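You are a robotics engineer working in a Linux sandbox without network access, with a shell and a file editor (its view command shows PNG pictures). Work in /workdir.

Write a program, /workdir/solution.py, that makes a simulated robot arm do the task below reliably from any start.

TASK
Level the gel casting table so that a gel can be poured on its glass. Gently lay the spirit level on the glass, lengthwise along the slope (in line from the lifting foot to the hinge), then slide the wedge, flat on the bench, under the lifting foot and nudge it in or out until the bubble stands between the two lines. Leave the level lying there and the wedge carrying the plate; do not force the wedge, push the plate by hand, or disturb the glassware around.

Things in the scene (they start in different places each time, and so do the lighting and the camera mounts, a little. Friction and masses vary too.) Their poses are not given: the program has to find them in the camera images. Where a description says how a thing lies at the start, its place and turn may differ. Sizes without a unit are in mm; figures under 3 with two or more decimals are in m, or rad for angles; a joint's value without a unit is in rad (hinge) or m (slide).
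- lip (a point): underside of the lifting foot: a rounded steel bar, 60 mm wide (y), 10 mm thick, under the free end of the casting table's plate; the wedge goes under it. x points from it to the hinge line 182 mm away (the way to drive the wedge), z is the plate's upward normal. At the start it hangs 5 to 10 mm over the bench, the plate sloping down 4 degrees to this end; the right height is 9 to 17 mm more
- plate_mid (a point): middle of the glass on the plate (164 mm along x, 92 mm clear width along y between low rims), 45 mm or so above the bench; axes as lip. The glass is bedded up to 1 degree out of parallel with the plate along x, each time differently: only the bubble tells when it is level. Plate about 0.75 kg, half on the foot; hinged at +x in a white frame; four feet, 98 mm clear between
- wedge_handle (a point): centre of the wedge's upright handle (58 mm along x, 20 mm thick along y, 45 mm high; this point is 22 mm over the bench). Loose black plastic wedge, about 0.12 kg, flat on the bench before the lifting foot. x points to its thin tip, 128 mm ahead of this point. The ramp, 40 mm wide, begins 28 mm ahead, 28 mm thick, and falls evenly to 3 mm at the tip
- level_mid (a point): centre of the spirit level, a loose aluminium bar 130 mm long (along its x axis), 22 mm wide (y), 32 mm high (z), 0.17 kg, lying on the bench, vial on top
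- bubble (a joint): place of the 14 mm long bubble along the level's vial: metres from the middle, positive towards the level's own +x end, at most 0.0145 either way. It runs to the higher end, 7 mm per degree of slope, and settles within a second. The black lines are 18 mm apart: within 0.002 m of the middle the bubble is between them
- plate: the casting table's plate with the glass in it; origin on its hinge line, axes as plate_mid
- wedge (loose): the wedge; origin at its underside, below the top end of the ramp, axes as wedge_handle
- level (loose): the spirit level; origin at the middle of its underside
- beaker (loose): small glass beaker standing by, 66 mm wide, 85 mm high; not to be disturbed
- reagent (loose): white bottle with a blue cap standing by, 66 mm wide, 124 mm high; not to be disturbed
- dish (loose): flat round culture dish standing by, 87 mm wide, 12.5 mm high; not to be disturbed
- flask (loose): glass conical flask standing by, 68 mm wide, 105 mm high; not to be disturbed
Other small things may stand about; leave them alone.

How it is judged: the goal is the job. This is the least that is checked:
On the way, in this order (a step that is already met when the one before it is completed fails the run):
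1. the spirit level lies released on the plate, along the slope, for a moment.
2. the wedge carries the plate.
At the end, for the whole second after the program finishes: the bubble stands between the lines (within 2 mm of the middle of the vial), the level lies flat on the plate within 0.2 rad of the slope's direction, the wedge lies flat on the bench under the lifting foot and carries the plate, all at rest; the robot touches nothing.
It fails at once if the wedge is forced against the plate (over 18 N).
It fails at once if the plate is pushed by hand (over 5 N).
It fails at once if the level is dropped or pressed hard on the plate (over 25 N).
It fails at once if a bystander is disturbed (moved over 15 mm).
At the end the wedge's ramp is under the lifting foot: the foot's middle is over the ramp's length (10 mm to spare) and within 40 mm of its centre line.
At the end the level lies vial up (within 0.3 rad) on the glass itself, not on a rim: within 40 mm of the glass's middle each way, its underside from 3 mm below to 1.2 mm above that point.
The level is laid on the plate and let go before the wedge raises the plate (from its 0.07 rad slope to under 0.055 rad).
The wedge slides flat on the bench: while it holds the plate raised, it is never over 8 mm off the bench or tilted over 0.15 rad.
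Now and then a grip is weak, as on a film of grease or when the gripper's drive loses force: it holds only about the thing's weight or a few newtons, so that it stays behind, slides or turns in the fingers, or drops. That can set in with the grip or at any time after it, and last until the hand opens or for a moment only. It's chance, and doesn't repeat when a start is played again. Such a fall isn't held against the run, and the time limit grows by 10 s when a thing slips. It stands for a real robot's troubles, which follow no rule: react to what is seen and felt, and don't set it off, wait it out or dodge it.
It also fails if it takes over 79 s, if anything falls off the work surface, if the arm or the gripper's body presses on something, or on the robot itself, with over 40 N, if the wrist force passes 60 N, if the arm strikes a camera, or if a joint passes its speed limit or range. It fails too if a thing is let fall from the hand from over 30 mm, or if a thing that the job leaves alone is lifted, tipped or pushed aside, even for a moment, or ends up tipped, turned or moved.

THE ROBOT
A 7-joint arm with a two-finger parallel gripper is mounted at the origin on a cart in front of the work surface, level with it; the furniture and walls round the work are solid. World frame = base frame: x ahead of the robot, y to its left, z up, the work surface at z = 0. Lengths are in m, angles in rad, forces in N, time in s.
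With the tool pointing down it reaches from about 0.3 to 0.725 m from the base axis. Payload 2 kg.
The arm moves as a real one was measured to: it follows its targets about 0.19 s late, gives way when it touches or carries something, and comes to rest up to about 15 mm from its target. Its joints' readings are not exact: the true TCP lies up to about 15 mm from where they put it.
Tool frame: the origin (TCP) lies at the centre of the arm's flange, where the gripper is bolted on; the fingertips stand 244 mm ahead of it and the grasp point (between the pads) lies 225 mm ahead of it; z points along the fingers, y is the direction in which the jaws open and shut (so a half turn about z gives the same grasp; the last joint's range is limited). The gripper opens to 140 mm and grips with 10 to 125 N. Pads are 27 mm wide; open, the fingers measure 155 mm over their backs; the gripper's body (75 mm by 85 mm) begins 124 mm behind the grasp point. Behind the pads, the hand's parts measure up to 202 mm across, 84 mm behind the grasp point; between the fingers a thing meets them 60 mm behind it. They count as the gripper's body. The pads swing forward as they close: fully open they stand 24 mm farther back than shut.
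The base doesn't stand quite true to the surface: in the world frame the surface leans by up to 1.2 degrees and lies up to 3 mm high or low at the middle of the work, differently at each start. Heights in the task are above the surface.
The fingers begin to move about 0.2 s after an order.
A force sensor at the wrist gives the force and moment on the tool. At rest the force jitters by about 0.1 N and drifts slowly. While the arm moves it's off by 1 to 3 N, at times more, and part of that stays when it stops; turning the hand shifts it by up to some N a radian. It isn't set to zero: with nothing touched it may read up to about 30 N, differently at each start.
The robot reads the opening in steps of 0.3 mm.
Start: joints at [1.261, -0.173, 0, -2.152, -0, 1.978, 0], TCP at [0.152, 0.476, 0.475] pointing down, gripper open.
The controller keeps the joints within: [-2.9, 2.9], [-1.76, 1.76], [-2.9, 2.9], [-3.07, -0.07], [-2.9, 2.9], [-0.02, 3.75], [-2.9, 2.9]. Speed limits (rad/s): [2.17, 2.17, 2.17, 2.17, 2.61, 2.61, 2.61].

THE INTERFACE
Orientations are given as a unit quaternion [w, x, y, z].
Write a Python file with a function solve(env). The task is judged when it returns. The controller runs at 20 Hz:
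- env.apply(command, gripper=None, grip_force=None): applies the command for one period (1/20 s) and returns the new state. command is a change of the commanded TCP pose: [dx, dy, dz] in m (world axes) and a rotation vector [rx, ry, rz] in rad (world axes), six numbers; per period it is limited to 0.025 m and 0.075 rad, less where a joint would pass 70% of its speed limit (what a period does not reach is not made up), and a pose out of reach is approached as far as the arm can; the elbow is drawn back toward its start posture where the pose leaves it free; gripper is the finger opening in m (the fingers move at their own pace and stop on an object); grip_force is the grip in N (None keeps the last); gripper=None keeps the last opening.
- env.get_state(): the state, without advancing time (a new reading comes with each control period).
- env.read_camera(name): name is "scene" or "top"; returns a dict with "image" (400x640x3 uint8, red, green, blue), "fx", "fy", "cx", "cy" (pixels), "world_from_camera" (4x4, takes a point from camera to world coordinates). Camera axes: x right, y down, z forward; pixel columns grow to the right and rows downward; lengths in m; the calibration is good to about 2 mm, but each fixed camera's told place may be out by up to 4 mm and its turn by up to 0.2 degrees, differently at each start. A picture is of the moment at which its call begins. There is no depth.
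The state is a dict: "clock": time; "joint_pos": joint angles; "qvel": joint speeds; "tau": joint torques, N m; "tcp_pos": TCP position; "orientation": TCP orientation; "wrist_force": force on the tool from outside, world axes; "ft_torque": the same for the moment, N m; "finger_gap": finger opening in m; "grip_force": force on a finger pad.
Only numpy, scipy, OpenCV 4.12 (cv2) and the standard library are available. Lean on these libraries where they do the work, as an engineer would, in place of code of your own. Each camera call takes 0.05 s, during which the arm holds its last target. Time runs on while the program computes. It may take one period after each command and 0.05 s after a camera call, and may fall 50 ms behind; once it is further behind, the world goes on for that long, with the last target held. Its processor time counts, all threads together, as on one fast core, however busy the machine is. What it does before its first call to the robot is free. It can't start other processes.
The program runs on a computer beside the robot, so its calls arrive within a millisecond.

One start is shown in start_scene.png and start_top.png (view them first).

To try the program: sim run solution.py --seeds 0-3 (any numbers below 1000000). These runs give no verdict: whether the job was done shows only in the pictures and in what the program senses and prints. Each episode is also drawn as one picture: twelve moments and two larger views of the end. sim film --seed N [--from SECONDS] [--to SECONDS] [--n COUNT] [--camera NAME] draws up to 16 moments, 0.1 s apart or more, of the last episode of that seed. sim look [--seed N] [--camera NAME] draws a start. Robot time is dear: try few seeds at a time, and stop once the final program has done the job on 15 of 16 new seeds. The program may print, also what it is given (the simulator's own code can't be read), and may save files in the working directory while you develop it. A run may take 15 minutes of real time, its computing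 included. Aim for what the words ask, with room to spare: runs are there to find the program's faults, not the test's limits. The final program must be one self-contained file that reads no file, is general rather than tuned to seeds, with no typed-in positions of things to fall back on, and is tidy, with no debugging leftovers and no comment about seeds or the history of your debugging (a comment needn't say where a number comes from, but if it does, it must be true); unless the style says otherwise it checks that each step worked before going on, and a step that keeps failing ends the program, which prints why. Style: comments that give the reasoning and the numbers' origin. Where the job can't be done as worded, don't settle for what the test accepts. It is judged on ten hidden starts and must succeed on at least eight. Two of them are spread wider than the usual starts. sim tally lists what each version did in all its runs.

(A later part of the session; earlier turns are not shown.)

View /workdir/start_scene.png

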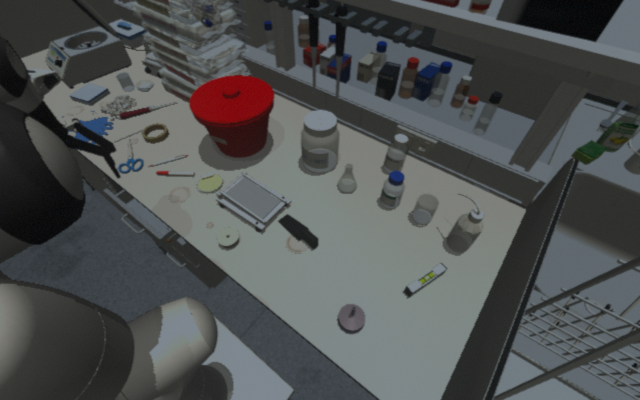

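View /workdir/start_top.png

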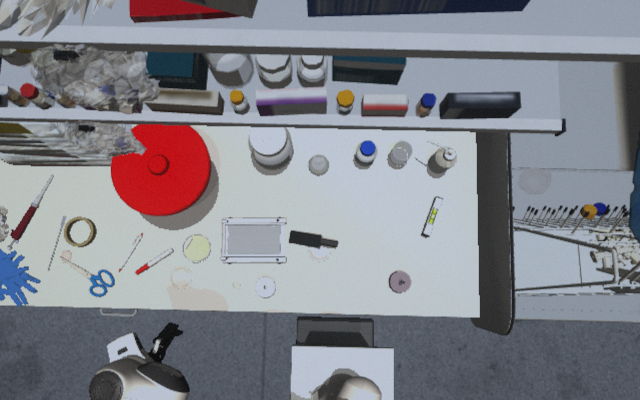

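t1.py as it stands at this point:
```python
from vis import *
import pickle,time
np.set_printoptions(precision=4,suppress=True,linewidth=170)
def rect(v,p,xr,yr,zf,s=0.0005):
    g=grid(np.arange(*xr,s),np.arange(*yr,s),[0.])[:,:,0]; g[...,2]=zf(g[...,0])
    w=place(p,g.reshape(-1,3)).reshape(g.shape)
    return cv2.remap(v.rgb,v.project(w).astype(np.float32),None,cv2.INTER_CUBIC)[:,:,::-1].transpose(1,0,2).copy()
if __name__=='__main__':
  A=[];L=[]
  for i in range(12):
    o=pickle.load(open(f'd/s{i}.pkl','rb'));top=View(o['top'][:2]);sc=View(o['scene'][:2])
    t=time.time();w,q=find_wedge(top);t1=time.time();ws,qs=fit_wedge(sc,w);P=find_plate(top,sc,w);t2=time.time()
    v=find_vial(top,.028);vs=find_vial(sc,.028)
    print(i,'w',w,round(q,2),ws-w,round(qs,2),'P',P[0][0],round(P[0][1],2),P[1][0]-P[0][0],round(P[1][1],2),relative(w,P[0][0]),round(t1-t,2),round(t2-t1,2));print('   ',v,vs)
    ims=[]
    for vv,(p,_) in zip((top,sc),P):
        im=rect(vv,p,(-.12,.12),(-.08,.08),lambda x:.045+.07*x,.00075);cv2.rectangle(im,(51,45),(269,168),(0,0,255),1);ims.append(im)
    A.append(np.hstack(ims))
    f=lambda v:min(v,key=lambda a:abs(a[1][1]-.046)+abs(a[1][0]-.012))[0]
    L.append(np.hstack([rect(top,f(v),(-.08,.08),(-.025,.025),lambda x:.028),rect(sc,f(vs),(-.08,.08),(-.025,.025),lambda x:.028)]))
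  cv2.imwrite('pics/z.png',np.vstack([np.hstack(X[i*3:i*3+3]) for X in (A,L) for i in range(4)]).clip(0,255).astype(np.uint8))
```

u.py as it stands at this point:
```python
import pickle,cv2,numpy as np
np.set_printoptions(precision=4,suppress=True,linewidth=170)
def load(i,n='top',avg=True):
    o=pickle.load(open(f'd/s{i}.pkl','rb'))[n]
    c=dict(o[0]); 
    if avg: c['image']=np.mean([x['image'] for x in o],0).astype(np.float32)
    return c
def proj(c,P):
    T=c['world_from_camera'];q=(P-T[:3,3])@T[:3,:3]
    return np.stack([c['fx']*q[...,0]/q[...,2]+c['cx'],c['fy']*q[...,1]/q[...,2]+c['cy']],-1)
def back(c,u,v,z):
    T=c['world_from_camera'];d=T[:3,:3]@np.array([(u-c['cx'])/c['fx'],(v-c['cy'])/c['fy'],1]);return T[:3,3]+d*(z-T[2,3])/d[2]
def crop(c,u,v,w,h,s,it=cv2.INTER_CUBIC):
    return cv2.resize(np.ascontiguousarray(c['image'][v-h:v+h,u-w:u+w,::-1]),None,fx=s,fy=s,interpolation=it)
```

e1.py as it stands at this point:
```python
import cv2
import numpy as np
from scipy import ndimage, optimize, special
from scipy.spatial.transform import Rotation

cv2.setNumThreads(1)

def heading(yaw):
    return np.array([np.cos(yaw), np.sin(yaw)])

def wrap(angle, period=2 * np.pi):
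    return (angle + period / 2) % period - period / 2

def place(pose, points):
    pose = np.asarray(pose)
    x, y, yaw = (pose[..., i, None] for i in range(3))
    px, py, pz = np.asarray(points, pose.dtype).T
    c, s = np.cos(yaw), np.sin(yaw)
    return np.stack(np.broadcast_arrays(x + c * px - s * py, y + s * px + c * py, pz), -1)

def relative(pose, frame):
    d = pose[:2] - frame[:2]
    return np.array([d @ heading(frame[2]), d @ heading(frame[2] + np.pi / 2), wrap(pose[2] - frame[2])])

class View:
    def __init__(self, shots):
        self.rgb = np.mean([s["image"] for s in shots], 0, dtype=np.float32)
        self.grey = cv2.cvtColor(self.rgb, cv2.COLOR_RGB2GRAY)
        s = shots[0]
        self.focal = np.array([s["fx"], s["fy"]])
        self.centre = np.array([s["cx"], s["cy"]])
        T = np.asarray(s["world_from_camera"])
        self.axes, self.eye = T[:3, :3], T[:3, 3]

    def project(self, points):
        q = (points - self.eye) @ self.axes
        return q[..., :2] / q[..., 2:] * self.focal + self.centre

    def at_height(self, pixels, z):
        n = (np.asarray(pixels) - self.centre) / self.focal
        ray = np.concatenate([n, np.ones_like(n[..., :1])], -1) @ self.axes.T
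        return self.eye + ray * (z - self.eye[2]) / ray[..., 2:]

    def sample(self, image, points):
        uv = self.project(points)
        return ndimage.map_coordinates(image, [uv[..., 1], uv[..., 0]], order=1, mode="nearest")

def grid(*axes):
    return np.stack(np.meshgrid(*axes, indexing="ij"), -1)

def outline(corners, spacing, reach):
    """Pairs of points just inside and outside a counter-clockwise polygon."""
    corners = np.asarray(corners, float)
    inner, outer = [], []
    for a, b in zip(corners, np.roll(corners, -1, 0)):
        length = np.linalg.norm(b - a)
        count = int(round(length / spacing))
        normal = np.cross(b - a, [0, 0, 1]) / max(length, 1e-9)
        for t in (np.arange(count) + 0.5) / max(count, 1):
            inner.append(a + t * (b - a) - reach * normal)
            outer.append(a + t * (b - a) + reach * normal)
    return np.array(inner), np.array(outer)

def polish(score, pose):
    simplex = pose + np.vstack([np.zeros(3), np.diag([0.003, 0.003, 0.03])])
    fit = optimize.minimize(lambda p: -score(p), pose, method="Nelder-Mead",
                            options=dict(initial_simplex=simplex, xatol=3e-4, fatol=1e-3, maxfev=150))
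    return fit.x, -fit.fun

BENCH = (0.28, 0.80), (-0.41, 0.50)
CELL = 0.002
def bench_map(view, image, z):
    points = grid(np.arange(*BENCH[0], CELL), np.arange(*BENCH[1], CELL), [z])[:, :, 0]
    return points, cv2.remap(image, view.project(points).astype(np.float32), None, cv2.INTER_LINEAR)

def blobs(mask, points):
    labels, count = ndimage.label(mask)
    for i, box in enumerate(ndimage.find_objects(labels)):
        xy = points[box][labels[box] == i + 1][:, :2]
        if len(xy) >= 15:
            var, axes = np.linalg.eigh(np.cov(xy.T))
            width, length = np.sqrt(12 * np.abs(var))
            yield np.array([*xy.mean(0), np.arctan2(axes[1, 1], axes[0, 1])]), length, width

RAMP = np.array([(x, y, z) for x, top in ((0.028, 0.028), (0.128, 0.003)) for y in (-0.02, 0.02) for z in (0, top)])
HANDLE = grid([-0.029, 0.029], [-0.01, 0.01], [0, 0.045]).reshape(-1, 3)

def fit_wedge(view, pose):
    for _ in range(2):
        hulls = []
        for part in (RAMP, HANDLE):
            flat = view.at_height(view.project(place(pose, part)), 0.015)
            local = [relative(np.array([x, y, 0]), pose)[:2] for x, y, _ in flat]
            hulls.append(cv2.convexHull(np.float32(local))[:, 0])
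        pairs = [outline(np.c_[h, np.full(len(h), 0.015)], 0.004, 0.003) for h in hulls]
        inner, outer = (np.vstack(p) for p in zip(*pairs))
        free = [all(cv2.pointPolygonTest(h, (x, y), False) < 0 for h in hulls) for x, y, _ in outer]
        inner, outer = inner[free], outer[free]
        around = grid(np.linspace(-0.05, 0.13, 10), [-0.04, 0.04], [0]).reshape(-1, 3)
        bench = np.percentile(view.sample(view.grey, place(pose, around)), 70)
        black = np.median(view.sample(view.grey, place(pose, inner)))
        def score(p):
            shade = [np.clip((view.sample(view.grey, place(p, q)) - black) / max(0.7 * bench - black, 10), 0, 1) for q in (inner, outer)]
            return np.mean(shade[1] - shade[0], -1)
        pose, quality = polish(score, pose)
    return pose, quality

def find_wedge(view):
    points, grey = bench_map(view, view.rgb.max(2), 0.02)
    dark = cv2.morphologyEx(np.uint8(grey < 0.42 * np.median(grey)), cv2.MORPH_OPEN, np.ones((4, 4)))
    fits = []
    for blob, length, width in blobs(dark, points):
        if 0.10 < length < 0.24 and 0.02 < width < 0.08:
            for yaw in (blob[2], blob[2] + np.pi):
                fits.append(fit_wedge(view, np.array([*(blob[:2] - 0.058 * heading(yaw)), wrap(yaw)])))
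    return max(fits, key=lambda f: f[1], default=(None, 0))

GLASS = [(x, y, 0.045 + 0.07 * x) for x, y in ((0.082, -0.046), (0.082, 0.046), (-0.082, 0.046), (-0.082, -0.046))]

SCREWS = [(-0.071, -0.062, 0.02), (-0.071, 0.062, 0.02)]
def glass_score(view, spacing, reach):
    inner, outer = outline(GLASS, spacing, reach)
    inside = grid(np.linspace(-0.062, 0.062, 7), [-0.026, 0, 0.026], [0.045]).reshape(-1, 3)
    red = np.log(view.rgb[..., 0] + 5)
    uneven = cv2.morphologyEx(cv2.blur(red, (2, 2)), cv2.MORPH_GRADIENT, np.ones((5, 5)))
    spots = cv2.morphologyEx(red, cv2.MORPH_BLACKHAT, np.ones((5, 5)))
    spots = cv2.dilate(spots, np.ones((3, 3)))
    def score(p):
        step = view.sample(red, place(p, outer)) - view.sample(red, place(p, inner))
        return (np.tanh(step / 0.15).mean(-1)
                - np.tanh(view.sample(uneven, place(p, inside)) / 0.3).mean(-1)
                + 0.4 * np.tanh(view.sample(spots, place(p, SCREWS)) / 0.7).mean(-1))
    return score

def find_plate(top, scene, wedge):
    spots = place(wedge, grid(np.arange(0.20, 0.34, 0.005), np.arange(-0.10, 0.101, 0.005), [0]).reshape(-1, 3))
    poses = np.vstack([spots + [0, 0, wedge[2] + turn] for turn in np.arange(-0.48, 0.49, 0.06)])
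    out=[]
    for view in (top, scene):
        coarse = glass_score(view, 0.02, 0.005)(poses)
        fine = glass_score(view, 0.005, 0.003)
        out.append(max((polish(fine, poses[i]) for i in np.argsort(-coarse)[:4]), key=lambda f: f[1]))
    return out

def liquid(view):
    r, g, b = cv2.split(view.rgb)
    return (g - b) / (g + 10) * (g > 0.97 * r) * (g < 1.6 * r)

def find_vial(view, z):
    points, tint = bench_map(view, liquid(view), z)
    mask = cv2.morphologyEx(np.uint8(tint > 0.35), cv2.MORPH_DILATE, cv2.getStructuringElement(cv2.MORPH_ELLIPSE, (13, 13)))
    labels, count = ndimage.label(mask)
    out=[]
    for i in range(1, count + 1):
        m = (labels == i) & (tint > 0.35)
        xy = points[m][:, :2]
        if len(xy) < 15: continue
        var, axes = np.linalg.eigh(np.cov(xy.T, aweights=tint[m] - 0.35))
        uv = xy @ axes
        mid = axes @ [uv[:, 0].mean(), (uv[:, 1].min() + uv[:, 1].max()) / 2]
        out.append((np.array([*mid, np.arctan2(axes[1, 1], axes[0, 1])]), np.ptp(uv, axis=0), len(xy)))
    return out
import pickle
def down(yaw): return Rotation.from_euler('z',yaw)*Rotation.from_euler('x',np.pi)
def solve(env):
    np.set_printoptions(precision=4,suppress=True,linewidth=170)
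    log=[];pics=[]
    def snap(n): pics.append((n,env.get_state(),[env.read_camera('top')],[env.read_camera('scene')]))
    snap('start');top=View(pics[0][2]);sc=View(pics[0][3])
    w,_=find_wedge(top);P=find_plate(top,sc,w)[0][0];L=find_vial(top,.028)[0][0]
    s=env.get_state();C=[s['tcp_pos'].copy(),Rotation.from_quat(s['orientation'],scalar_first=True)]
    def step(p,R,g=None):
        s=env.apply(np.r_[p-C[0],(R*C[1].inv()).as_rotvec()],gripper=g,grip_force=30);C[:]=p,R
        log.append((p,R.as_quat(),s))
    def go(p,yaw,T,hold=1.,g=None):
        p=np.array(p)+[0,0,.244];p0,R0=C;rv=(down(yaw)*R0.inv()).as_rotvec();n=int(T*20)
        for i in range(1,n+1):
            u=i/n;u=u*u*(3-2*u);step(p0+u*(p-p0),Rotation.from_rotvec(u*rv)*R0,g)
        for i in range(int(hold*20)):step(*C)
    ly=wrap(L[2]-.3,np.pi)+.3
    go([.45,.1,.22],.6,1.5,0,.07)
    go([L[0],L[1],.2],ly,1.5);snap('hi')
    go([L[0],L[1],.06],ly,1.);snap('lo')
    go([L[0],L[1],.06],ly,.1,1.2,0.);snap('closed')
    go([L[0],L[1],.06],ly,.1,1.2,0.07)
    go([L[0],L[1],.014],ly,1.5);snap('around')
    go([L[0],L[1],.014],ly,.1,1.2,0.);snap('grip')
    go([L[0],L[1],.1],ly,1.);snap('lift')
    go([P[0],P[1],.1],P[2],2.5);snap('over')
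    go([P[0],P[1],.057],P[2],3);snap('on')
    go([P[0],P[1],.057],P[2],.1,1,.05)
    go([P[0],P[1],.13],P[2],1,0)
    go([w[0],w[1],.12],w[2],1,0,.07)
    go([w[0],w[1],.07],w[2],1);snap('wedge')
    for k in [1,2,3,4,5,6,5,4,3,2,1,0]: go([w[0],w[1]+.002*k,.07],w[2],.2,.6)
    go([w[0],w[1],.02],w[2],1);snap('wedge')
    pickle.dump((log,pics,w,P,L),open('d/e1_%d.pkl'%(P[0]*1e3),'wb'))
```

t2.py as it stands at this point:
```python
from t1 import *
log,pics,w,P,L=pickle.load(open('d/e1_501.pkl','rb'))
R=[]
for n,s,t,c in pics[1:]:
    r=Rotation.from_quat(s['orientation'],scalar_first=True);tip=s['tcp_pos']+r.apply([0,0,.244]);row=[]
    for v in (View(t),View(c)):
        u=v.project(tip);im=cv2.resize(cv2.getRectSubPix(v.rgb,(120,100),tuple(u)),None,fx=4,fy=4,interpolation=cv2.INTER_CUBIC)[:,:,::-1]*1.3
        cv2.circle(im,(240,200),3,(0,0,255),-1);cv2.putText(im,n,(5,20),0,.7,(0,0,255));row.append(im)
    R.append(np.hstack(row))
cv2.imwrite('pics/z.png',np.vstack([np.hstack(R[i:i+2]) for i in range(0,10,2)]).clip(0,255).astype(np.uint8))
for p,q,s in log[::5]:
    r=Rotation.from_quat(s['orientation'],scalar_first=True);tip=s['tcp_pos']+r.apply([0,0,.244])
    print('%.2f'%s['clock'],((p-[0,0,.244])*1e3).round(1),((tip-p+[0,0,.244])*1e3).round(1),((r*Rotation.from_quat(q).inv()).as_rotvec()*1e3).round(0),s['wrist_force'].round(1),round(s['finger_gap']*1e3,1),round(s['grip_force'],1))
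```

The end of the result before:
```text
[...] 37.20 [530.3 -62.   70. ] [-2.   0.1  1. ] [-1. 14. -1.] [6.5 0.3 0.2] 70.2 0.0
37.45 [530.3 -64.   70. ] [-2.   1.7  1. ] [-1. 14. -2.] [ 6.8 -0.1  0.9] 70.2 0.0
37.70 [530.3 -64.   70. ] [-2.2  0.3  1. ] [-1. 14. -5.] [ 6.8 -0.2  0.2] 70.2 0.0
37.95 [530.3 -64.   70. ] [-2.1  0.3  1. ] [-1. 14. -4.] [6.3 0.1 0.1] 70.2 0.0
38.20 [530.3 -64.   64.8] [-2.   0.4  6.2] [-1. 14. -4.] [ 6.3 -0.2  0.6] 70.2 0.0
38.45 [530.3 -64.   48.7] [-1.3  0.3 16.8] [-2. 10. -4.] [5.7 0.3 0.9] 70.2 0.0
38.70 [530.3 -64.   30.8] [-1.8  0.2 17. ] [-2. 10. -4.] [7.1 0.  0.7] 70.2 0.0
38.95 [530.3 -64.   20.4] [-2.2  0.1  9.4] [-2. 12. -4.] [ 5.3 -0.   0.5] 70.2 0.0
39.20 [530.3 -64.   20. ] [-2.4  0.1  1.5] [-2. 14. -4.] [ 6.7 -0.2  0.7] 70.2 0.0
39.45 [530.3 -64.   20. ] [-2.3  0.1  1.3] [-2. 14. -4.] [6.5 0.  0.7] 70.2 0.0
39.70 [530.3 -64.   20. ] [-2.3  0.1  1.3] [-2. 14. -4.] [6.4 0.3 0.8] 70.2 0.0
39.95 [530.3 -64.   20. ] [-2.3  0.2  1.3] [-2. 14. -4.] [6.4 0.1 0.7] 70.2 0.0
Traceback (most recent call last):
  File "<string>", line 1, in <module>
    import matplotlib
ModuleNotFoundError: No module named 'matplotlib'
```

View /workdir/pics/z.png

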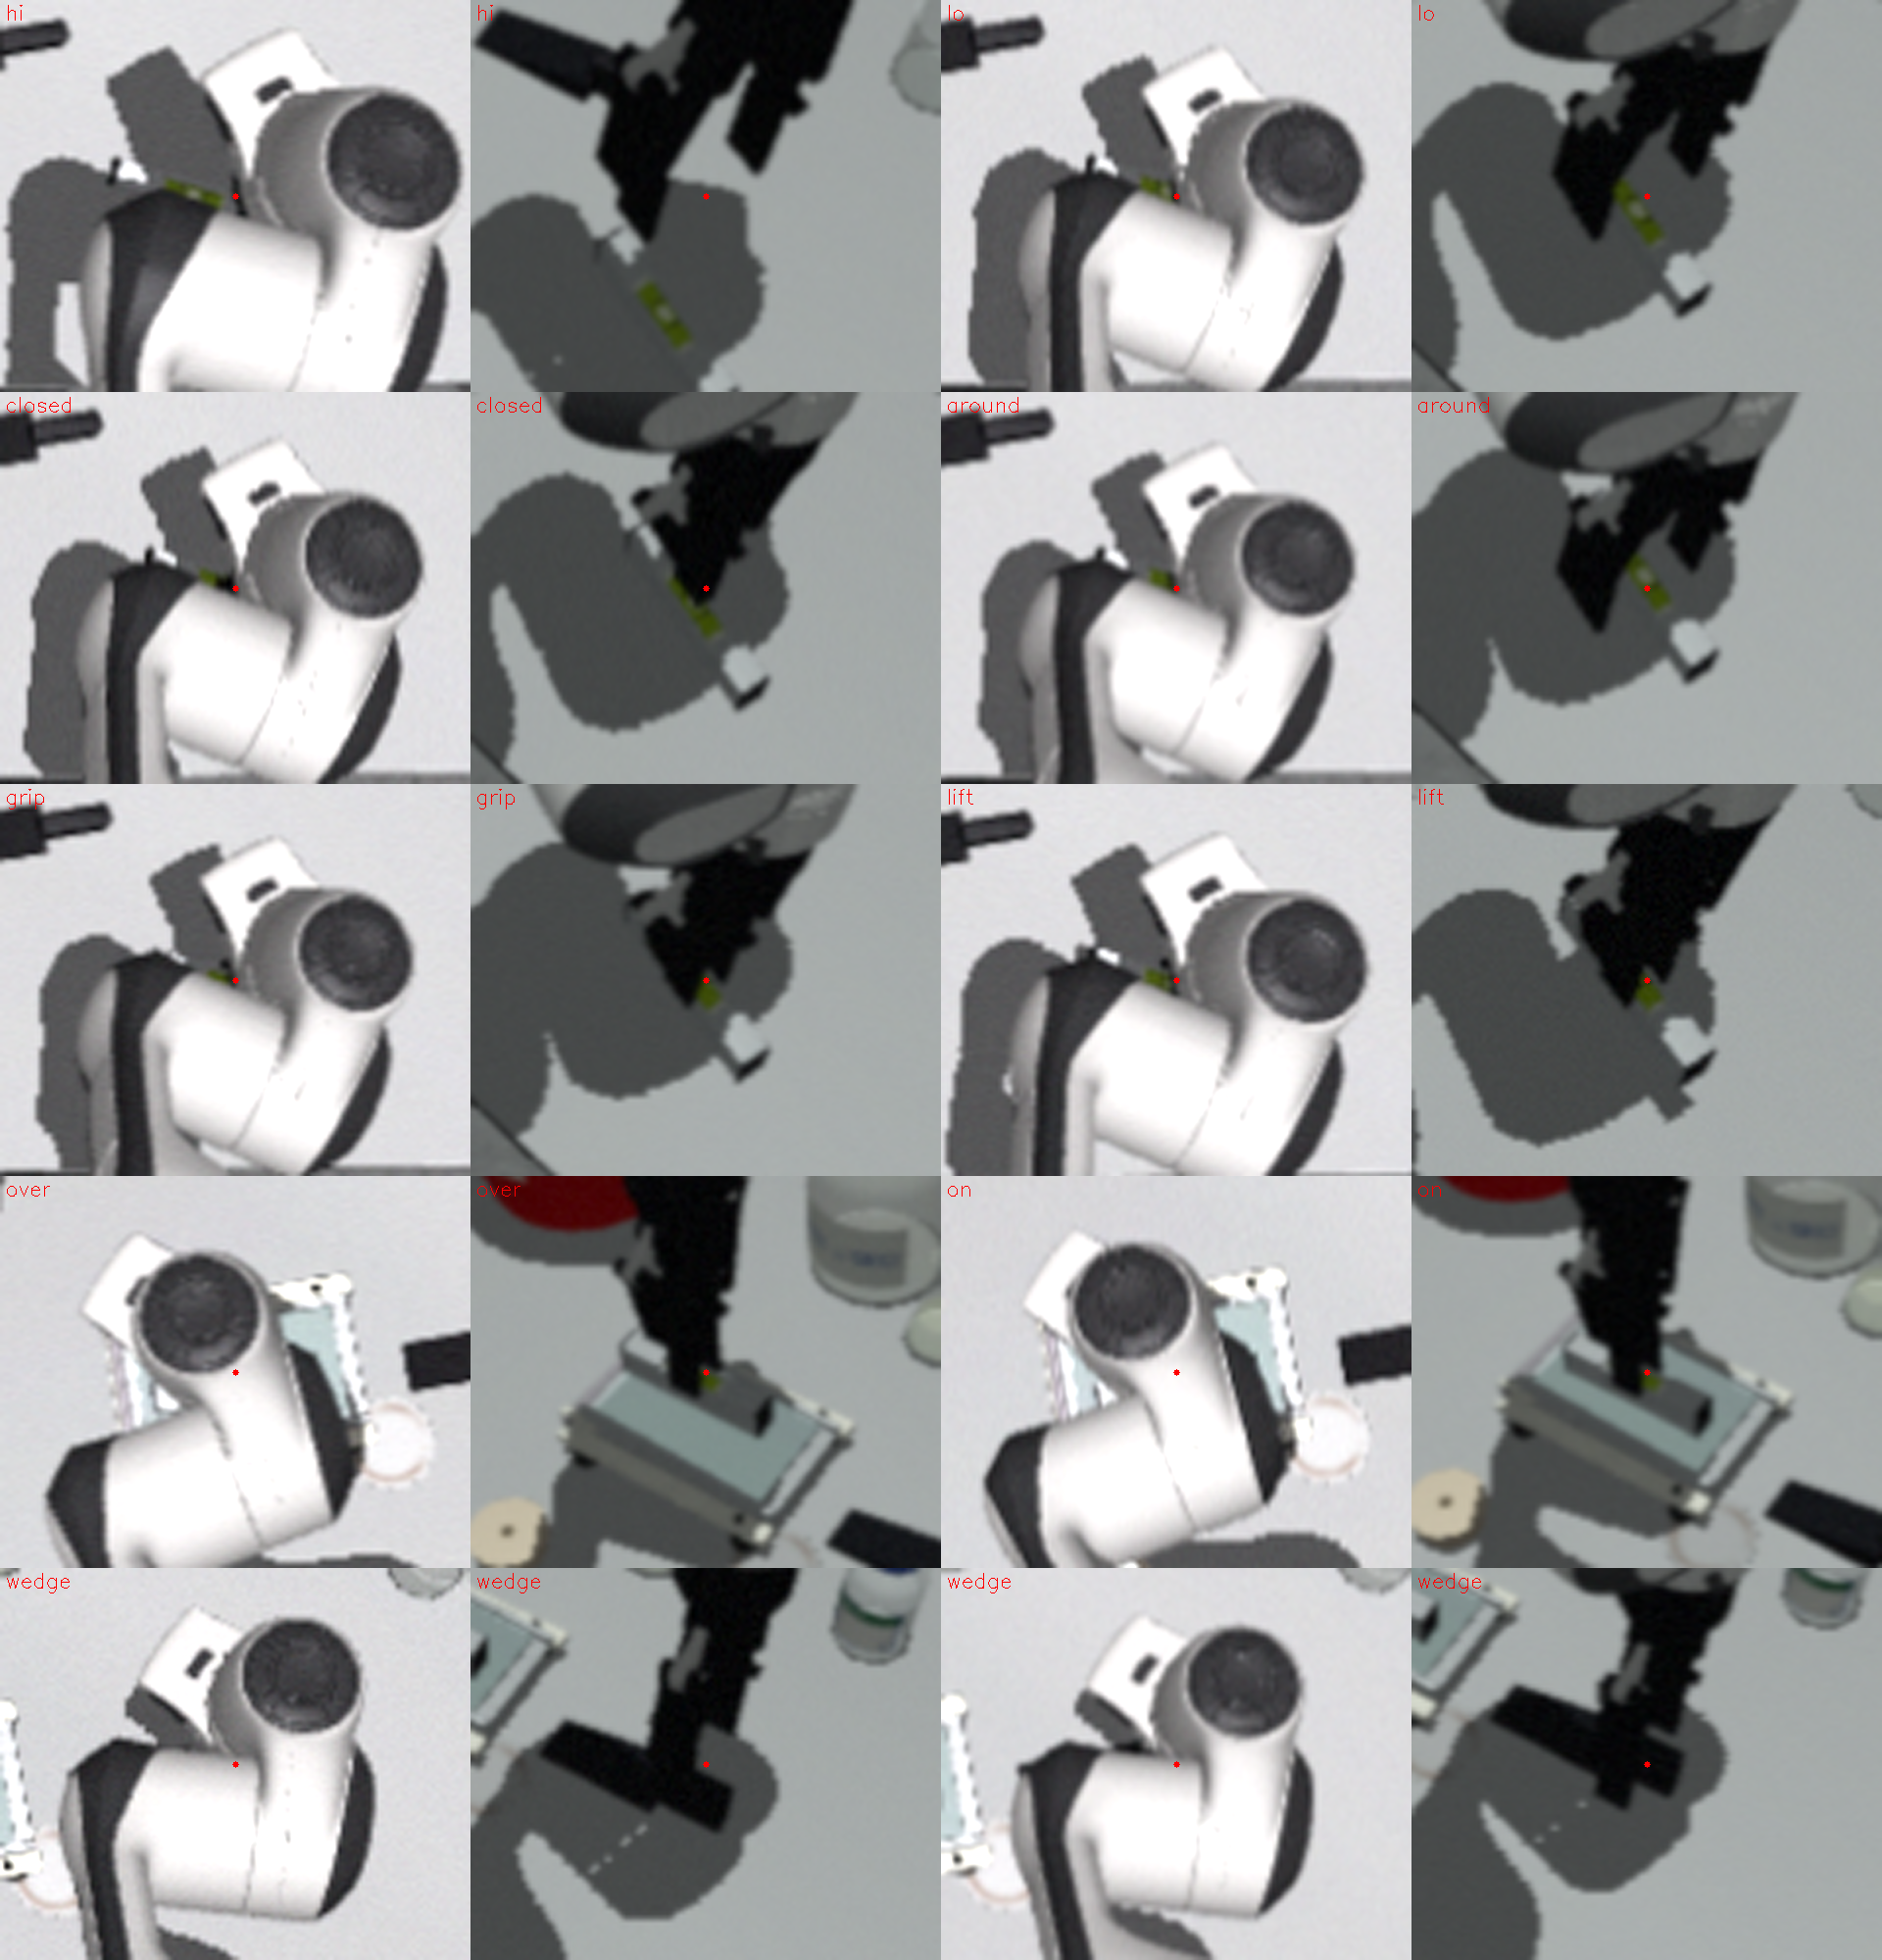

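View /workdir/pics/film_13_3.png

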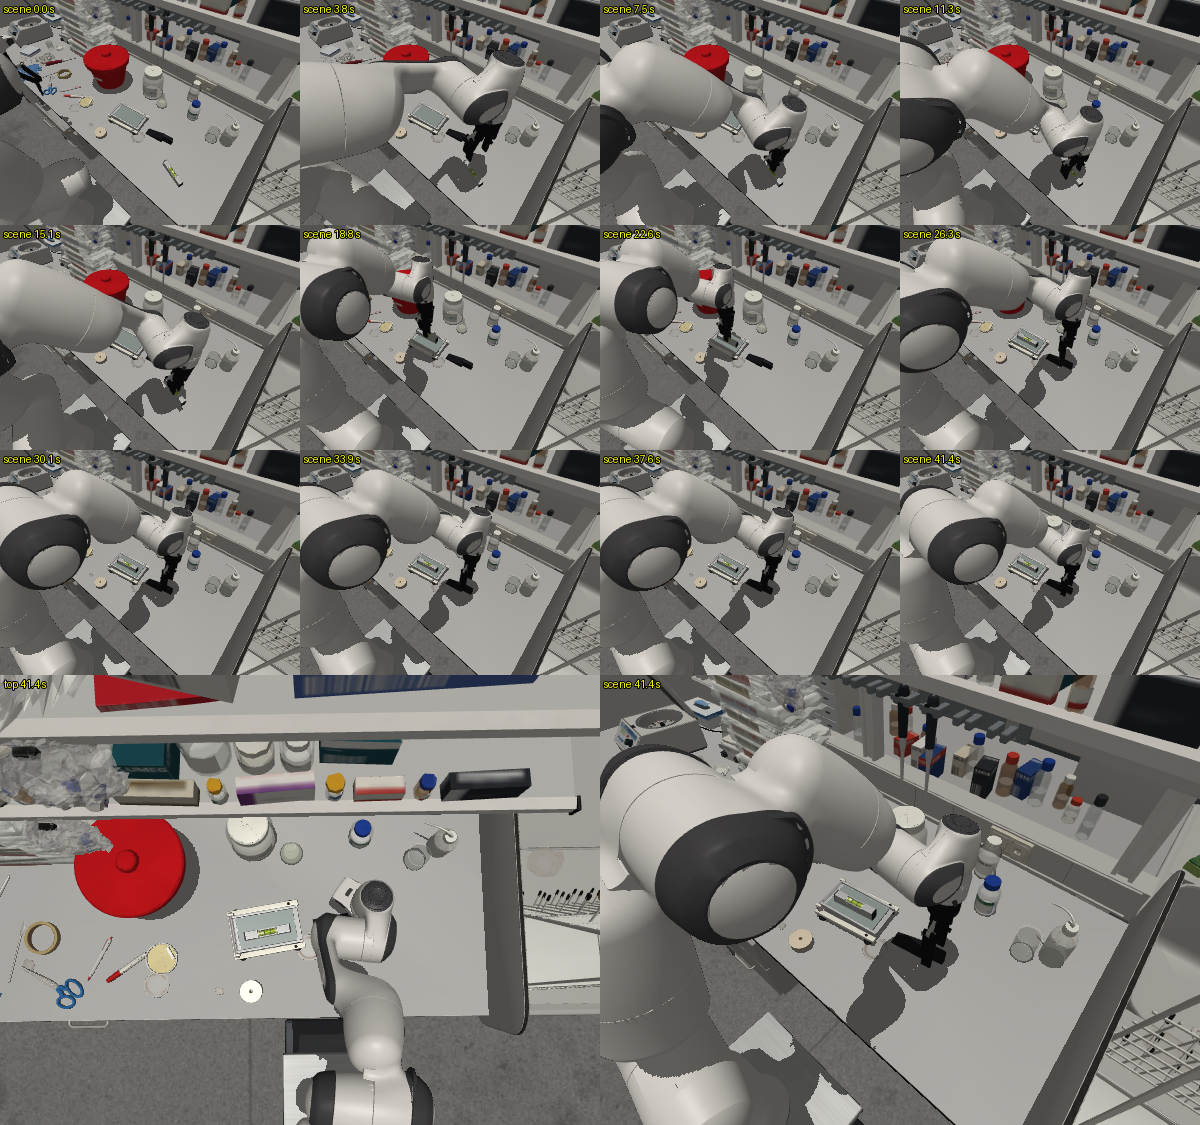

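```bash
cd /workdir; cat >> vis.py <<'E'

def read_vial(view, pose, z, mode=0):
    u, v = np.round(view.project(np.array([*pose[:2], z]))).astype(int)
    pixels = grid(np.arange(u - 14, u + 15), np.arange(v - 14, v + 15)).reshape(-1, 2)
    d = (view.at_height(pixels, z)[:, :2] - pose[:2]) * 1000
    x, y = d @ heading(pose[2]), d @ heading(pose[2] + np.pi / 2)
    near = (abs(x) < 36) & (abs(y) < 11)
    x, y = x[near], y[near]
    _, g, b = view.rgb[pixels[near, 1], pixels[near, 0]].T
    tint = (g - b) / (g + 10) if mode else g-b
    tint = tint / np.percentile(tint, 97)
    def misfit(p):
        bubble, x0, y0, turn, gain, base, pale, dark, blur, half_width,hl,ll = p
        a = (x - x0) * np.cos(turn) + (y - y0) * np.sin(turn)
        c = (y - y0) * np.cos(turn) - (x - x0) * np.sin(turn)
        tube = special.ndtr((hl - abs(a)) / blur) * special.ndtr((half_width - abs(c)) / blur)
        air = special.ndtr((1 - np.hypot((a - bubble) / 7, c / 4.5)) * 5.5 / blur)
        lines = np.exp(-0.5 * ((abs(a) - ll) / blur) ** 2)
        return np.r_[base + gain * tube * (1 - pale * air) * (1 - dark * lines) - tint,(ll-9.5)*.05]
    fit = optimize.least_squares(misfit, [0, 0, 0, 0, 1, 0, 0.8, 0.3, 1.5, 6,22,9.5], method="lm", max_nfev=300)
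    return fit.x, np.sqrt(np.mean(fit.fun ** 2))
E
python3 - <<'E'
from t1 import *
np.set_printoptions(precision=2)
for m in (0,1):
 for i in range(12):
    o=pickle.load(open(f'd/s{i}.pkl','rb'));top=View(o['top'][:3])
    v=find_vial(top,.028)[0][0];ray=(np.r_[v[:2],0]-top.eye)/1.6
    print(i,*read_vial(top,v,.028,m),'%.2f'%(ray[:2]@heading(v[2])))
np.set_printoptions(precision=3)
for i in range(12):
    o=pickle.load(open(f'd/s{i}.pkl','rb'));top=View(o['top'][:3])
    ys=np.arange(-.38,-.47,-.001);pr=np.median(top.sample(top.grey,grid(np.arange(.35,.7,.01),ys,[0])[:,:,0]),0);print('wall',ys[np.argmin(np.diff(pr))].round(3),end=' ')
o=pickle.load(open(f'd/s0.pkl','rb'));top=View(o['top'][:3]);sc=View(o['scene'][:3])
for z in np.arange(.2,.75,.05): print('%.2f'%z,'wall',top.at_height([520,220],z),sc.at_height([515,270],z),'shelf',top.at_height([350,126],z),top.at_height([350,55],z),sc.at_height([500,62],z),sc.at_height([500,35],z))
E
cat vis.py > e2.py; sed -n '/^import pickle/,/^    ly=/p' e1.py >> e2.py; python3 - <<'E'
s=open('/workdir/e2.py').read()
s=s.replace("def down(yaw): return Rotation.from_euler('z',yaw)*","def down(yaw): return Rotation.from_euler('ZY',yaw)*")
s+='''    go([.45,.25,.15],(1.57,-.55),1.5,.7,0.);snap('a')
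    for p,t in (([.45,.1,.12],-.5),([.45,-.12,.12],-.45),([.58,-.12,.12],-.45),([.45,-.12,.12],-.3)):
        go(p,(1.57,t),1.,.6);snap('b')
    pickle.dump((log,pics,w,P,L),open('d/e2_%d.pkl'%(P[0]*1e3),'wb'))
'''
open('/workdir/e2.py','w').write(s)
E
sim run e2.py --seeds 2-3; sim run e2.py --seeds 6; cat > t3.py <<'E'
from t1 import *
import glob
R=[]
for f in sorted(glob.glob('d/e2*')):
  log,pics,w,P,L=pickle.load(open(f,'rb'));row=[]
  for n,s,t,c in pics[1:]:
    r=Rotation.from_quat(s['orientation'],scalar_first=True);tip=s['tcp_pos']+r.apply([0,0,.244]);v=View(t)
    u=v.project(tip);im=cv2.resize(cv2.getRectSubPix(v.rgb,(64,64),tuple(u)),None,fx=6,fy=6,interpolation=cv2.INTER_CUBIC)[:,:,::-1]*1.3
    cv2.circle(im,(192,192),3,(0,0,255),-1);row.append(im)
  R.append(np.hstack(row))
cv2.imwrite('pics/z.png',np.vstack(R).clip(0,255).astype(np.uint8))
E
python3 t3.py
```

View /workdir/pics/z.png

```text
0 [ 0.28  0.5   0.29 -0.01  1.02  0.02  0.73  0.17  2.01  5.88 22.65  7.88] 0.05551146417451237 -0.07
1 [ 0.03 -0.6  -0.07 -0.    0.97  0.09  0.8   0.17  1.98  5.4  22.84  9.3 ] 0.04531795537688144 -0.23
2 [ 0.28 -0.04  0.04 -0.01  1.04  0.01  0.78  0.13  1.72  5.65 22.41 10.45] 0.06521209659838685 -0.06
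3 [ 0.08 -0.22 -0.08 -0.01  1.07 -0.01  0.8   0.26  1.8   5.6  22.75  9.19] 0.04867314879503726 -0.16
4 [ 0.23 -0.13  0.07 -0.    1.07 -0.04  0.95  0.17  1.76  5.78 22.74  9.41] 0.03647039085633312 -0.21
5 [ 0.23  0.09 -0.35  0.    1.11 -0.06  0.83  0.2   1.66  5.82 22.5   9.25] 0.06254862726829734 -0.09
6 [ 0.5   0.04  0.11 -0.01  1.14 -0.05  0.92  0.24  1.93  5.59 23.07 10.02] 0.05409478964517359 -0.18
7 [-0.29 -0.07  0.35 -0.01  1.08 -0.03  0.84  0.1   1.8   5.62 22.39 10.5 ] 0.05884252593953221 0.05
8 [ 0.23 -0.17 -0.28 -0.    1.09 -0.07  0.84  0.09  1.76  6.02 23.15  9.86] 0.06942827799899404 -0.10
9 [ 0.4  -0.19  0.46  0.    1.03 -0.01  0.86  0.14  1.64  5.96 22.73  9.82] 0.05216572512435932 -0.22
10 [ 0.66 -0.2  -0.26 -0.01  1.06 -0.01  0.76  0.21  1.97  5.66 22.84  9.01] 0.04449126935391941 -0.17
11 [-0.21  0.03 -0.67 -0.    1.04  0.01  0.78  0.21  1.95  5.56 22.66  9.81] 0.04203009074622375 -0.17
0 [ 0.21  0.56  0.35  0.    0.97  0.03  0.76  0.    1.58  6.39 22.41  9.45] 0.06980442265796521 -0.07
1 [ 0.09 -0.59 -0.09 -0.    0.92  0.1   0.84 -0.01  1.66  6.1  22.77  9.39] 0.04262587982403242 -0.23
2 [ 0.02 -0.03  0.29 -0.01  0.94  0.02  0.78 -0.06  1.37  6.37 22.36  7.85] 0.06620440378402186 -0.06
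3 [-0.2  -0.15 -0.15 -0.    1.02 -0.    0.8   0.1   1.39  6.04 22.6   9.99] 0.06444625648445743 -0.16
4 [ 0.05 -0.05  0.06 -0.    1.05 -0.03  0.91  0.02  1.45  6.25 22.65  9.62] 0.05278472749080652 -0.21
5 [-0.06  0.07 -0.35  0.    1.02 -0.05  0.81  0.03  1.29  6.29 22.49  9.71] 0.0710194133794928 -0.09
6 [ 0.42 -0.01  0.14 -0.01  1.1  -0.05  0.9   0.08  1.68  5.97 23.03 10.43] 0.057705616768983295 -0.18
7 [-0.27 -0.04  0.33 -0.    1.01 -0.02  0.81  0.03  1.31  6.36 22.24 10.19] 0.069507457380292 0.05
8 [-0.01 -0.14 -0.33 -0.    1.01 -0.06  0.83 -0.09  1.39  6.43 23.1   7.01] 0.07696744925828441 -0.10
9 [ 0.11 -0.17  0.43  0.    0.97 -0.    0.83 -0.02  1.25  6.51 22.66  9.25] 0.07105154438936506 -0.22
10 [ 0.4  -0.2  -0.28  0.    1.    0.    0.76  0.04  1.55  6.15 22.7   9.61] 0.058996180054561954 -0.17
11 [ 0.04 -0.02 -0.35 -0.01  1.01  0.02  0.81  0.04  1.57  6.16 22.54 10.33] 0.048751637679835494 -0.17
wall -0.427 wall -0.422 wall -0.424 wall -0.431 wall -0.428 wall -0.424 wall -0.432 wall -0.425 wall -0.428 wall -0.426 wall -0.424 wall -0.428 0.20 wall [ 0.528 -0.46   0.2  ] [ 0.575 -0.449  0.2  ] shelf [0.798 0.015 0.2  ] [1.012 0.014 0.2  ] [ 1.442 -0.157  0.2  ] [ 1.675 -0.087  0.2  ]
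0.25 wall [ 0.523 -0.441  0.25 ] [ 0.535 -0.438  0.25 ] shelf [0.784 0.018 0.25 ] [0.99  0.017 0.25 ] [ 1.333 -0.17   0.25 ] [ 1.547 -0.105  0.25 ]
0.30 wall [ 0.519 -0.421  0.3  ] [ 0.496 -0.427  0.3  ] shelf [0.77  0.021 0.3  ] [0.969 0.02  0.3  ] [ 1.224 -0.182  0.3  ] [ 1.419 -0.123  0.3  ]
0.35 wall [ 0.514 -0.402  0.35 ] [ 0.456 -0.416  0.35 ] shelf [0.756 0.023 0.35 ] [0.947 0.023 0.35 ] [ 1.115 -0.195  0.35 ] [ 1.291 -0.142  0.35 ]
0.40 wall [ 0.51  -0.382  0.4  ] [ 0.417 -0.406  0.4  ] shelf [0.742 0.026 0.4  ] [0.926 0.026 0.4  ] [ 1.006 -0.207  0.4  ] [ 1.164 -0.16   0.4  ]
0.45 wall [ 0.505 -0.363  0.45 ] [ 0.377 -0.395  0.45 ] shelf [0.728 0.029 0.45 ] [0.904 0.028 0.45 ] [ 0.896 -0.22   0.45 ] [ 1.036 -0.178  0.45 ]
0.50 wall [ 0.501 -0.343  0.5  ] [ 0.338 -0.384  0.5  ] shelf [0.714 0.032 0.5  ] [0.883 0.031 0.5  ] [ 0.787 -0.233  0.5  ] [ 0.908 -0.196  0.5  ]
0.55 wall [ 0.496 -0.324  0.55 ] [ 0.298 -0.373  0.55 ] shelf [0.7   0.035 0.55 ] [0.862 0.034 0.55 ] [ 0.678 -0.245  0.55 ] [ 0.78  -0.215  0.55 ]
0.60 wall [ 0.492 -0.304  0.6  ] [ 0.259 -0.362  0.6  ] shelf [0.686 0.038 0.6  ] [0.84  0.037 0.6  ] [ 0.569 -0.258  0.6  ] [ 0.652 -0.233  0.6  ]
0.65 wall [ 0.487 -0.285  0.65 ] [ 0.219 -0.351  0.65 ] shelf [0.672 0.041 0.65 ] [0.819 0.04  0.65 ] [ 0.46 -0.27  0.65] [ 0.525 -0.251  0.65 ]
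0.70 wall [ 0.483 -0.265  0.7  ] [ 0.18  -0.341  0.7  ] shelf [0.658 0.044 0.7  ] [0.797 0.043 0.7  ] [ 0.351 -0.283  0.7  ] [ 0.397 -0.269  0.7  ]
seed 2: ran (10.86 s, 0.36 s of it while the program computed)
  peaks (forces smoothed over 0.04 s; joint_speed as a share of its limit): {'wrist_N': 1.67, 'joint_speed': 0.63}
seed 3: ran (10.91 s, 0.41 s of it while the program computed)
  peaks (forces smoothed over 0.04 s; joint_speed as a share of its limit): {'wrist_N': 1.71, 'joint_speed': 0.63}
seed 2 drawn, picture: /workdir/pics/film_15_2.png
seed 3 drawn, picture: /workdir/pics/film_15_3.png
2 run
seed 6: ran (10.9 s, 0.4 s of it while the program computed)
  peaks (forces smoothed over 0.04 s; joint_speed as a share of its limit): {'wrist_N': 1.69, 'joint_speed': 0.63}
seed 6 drawn, picture: /workdir/pics/film_16_6.png
1 run
```

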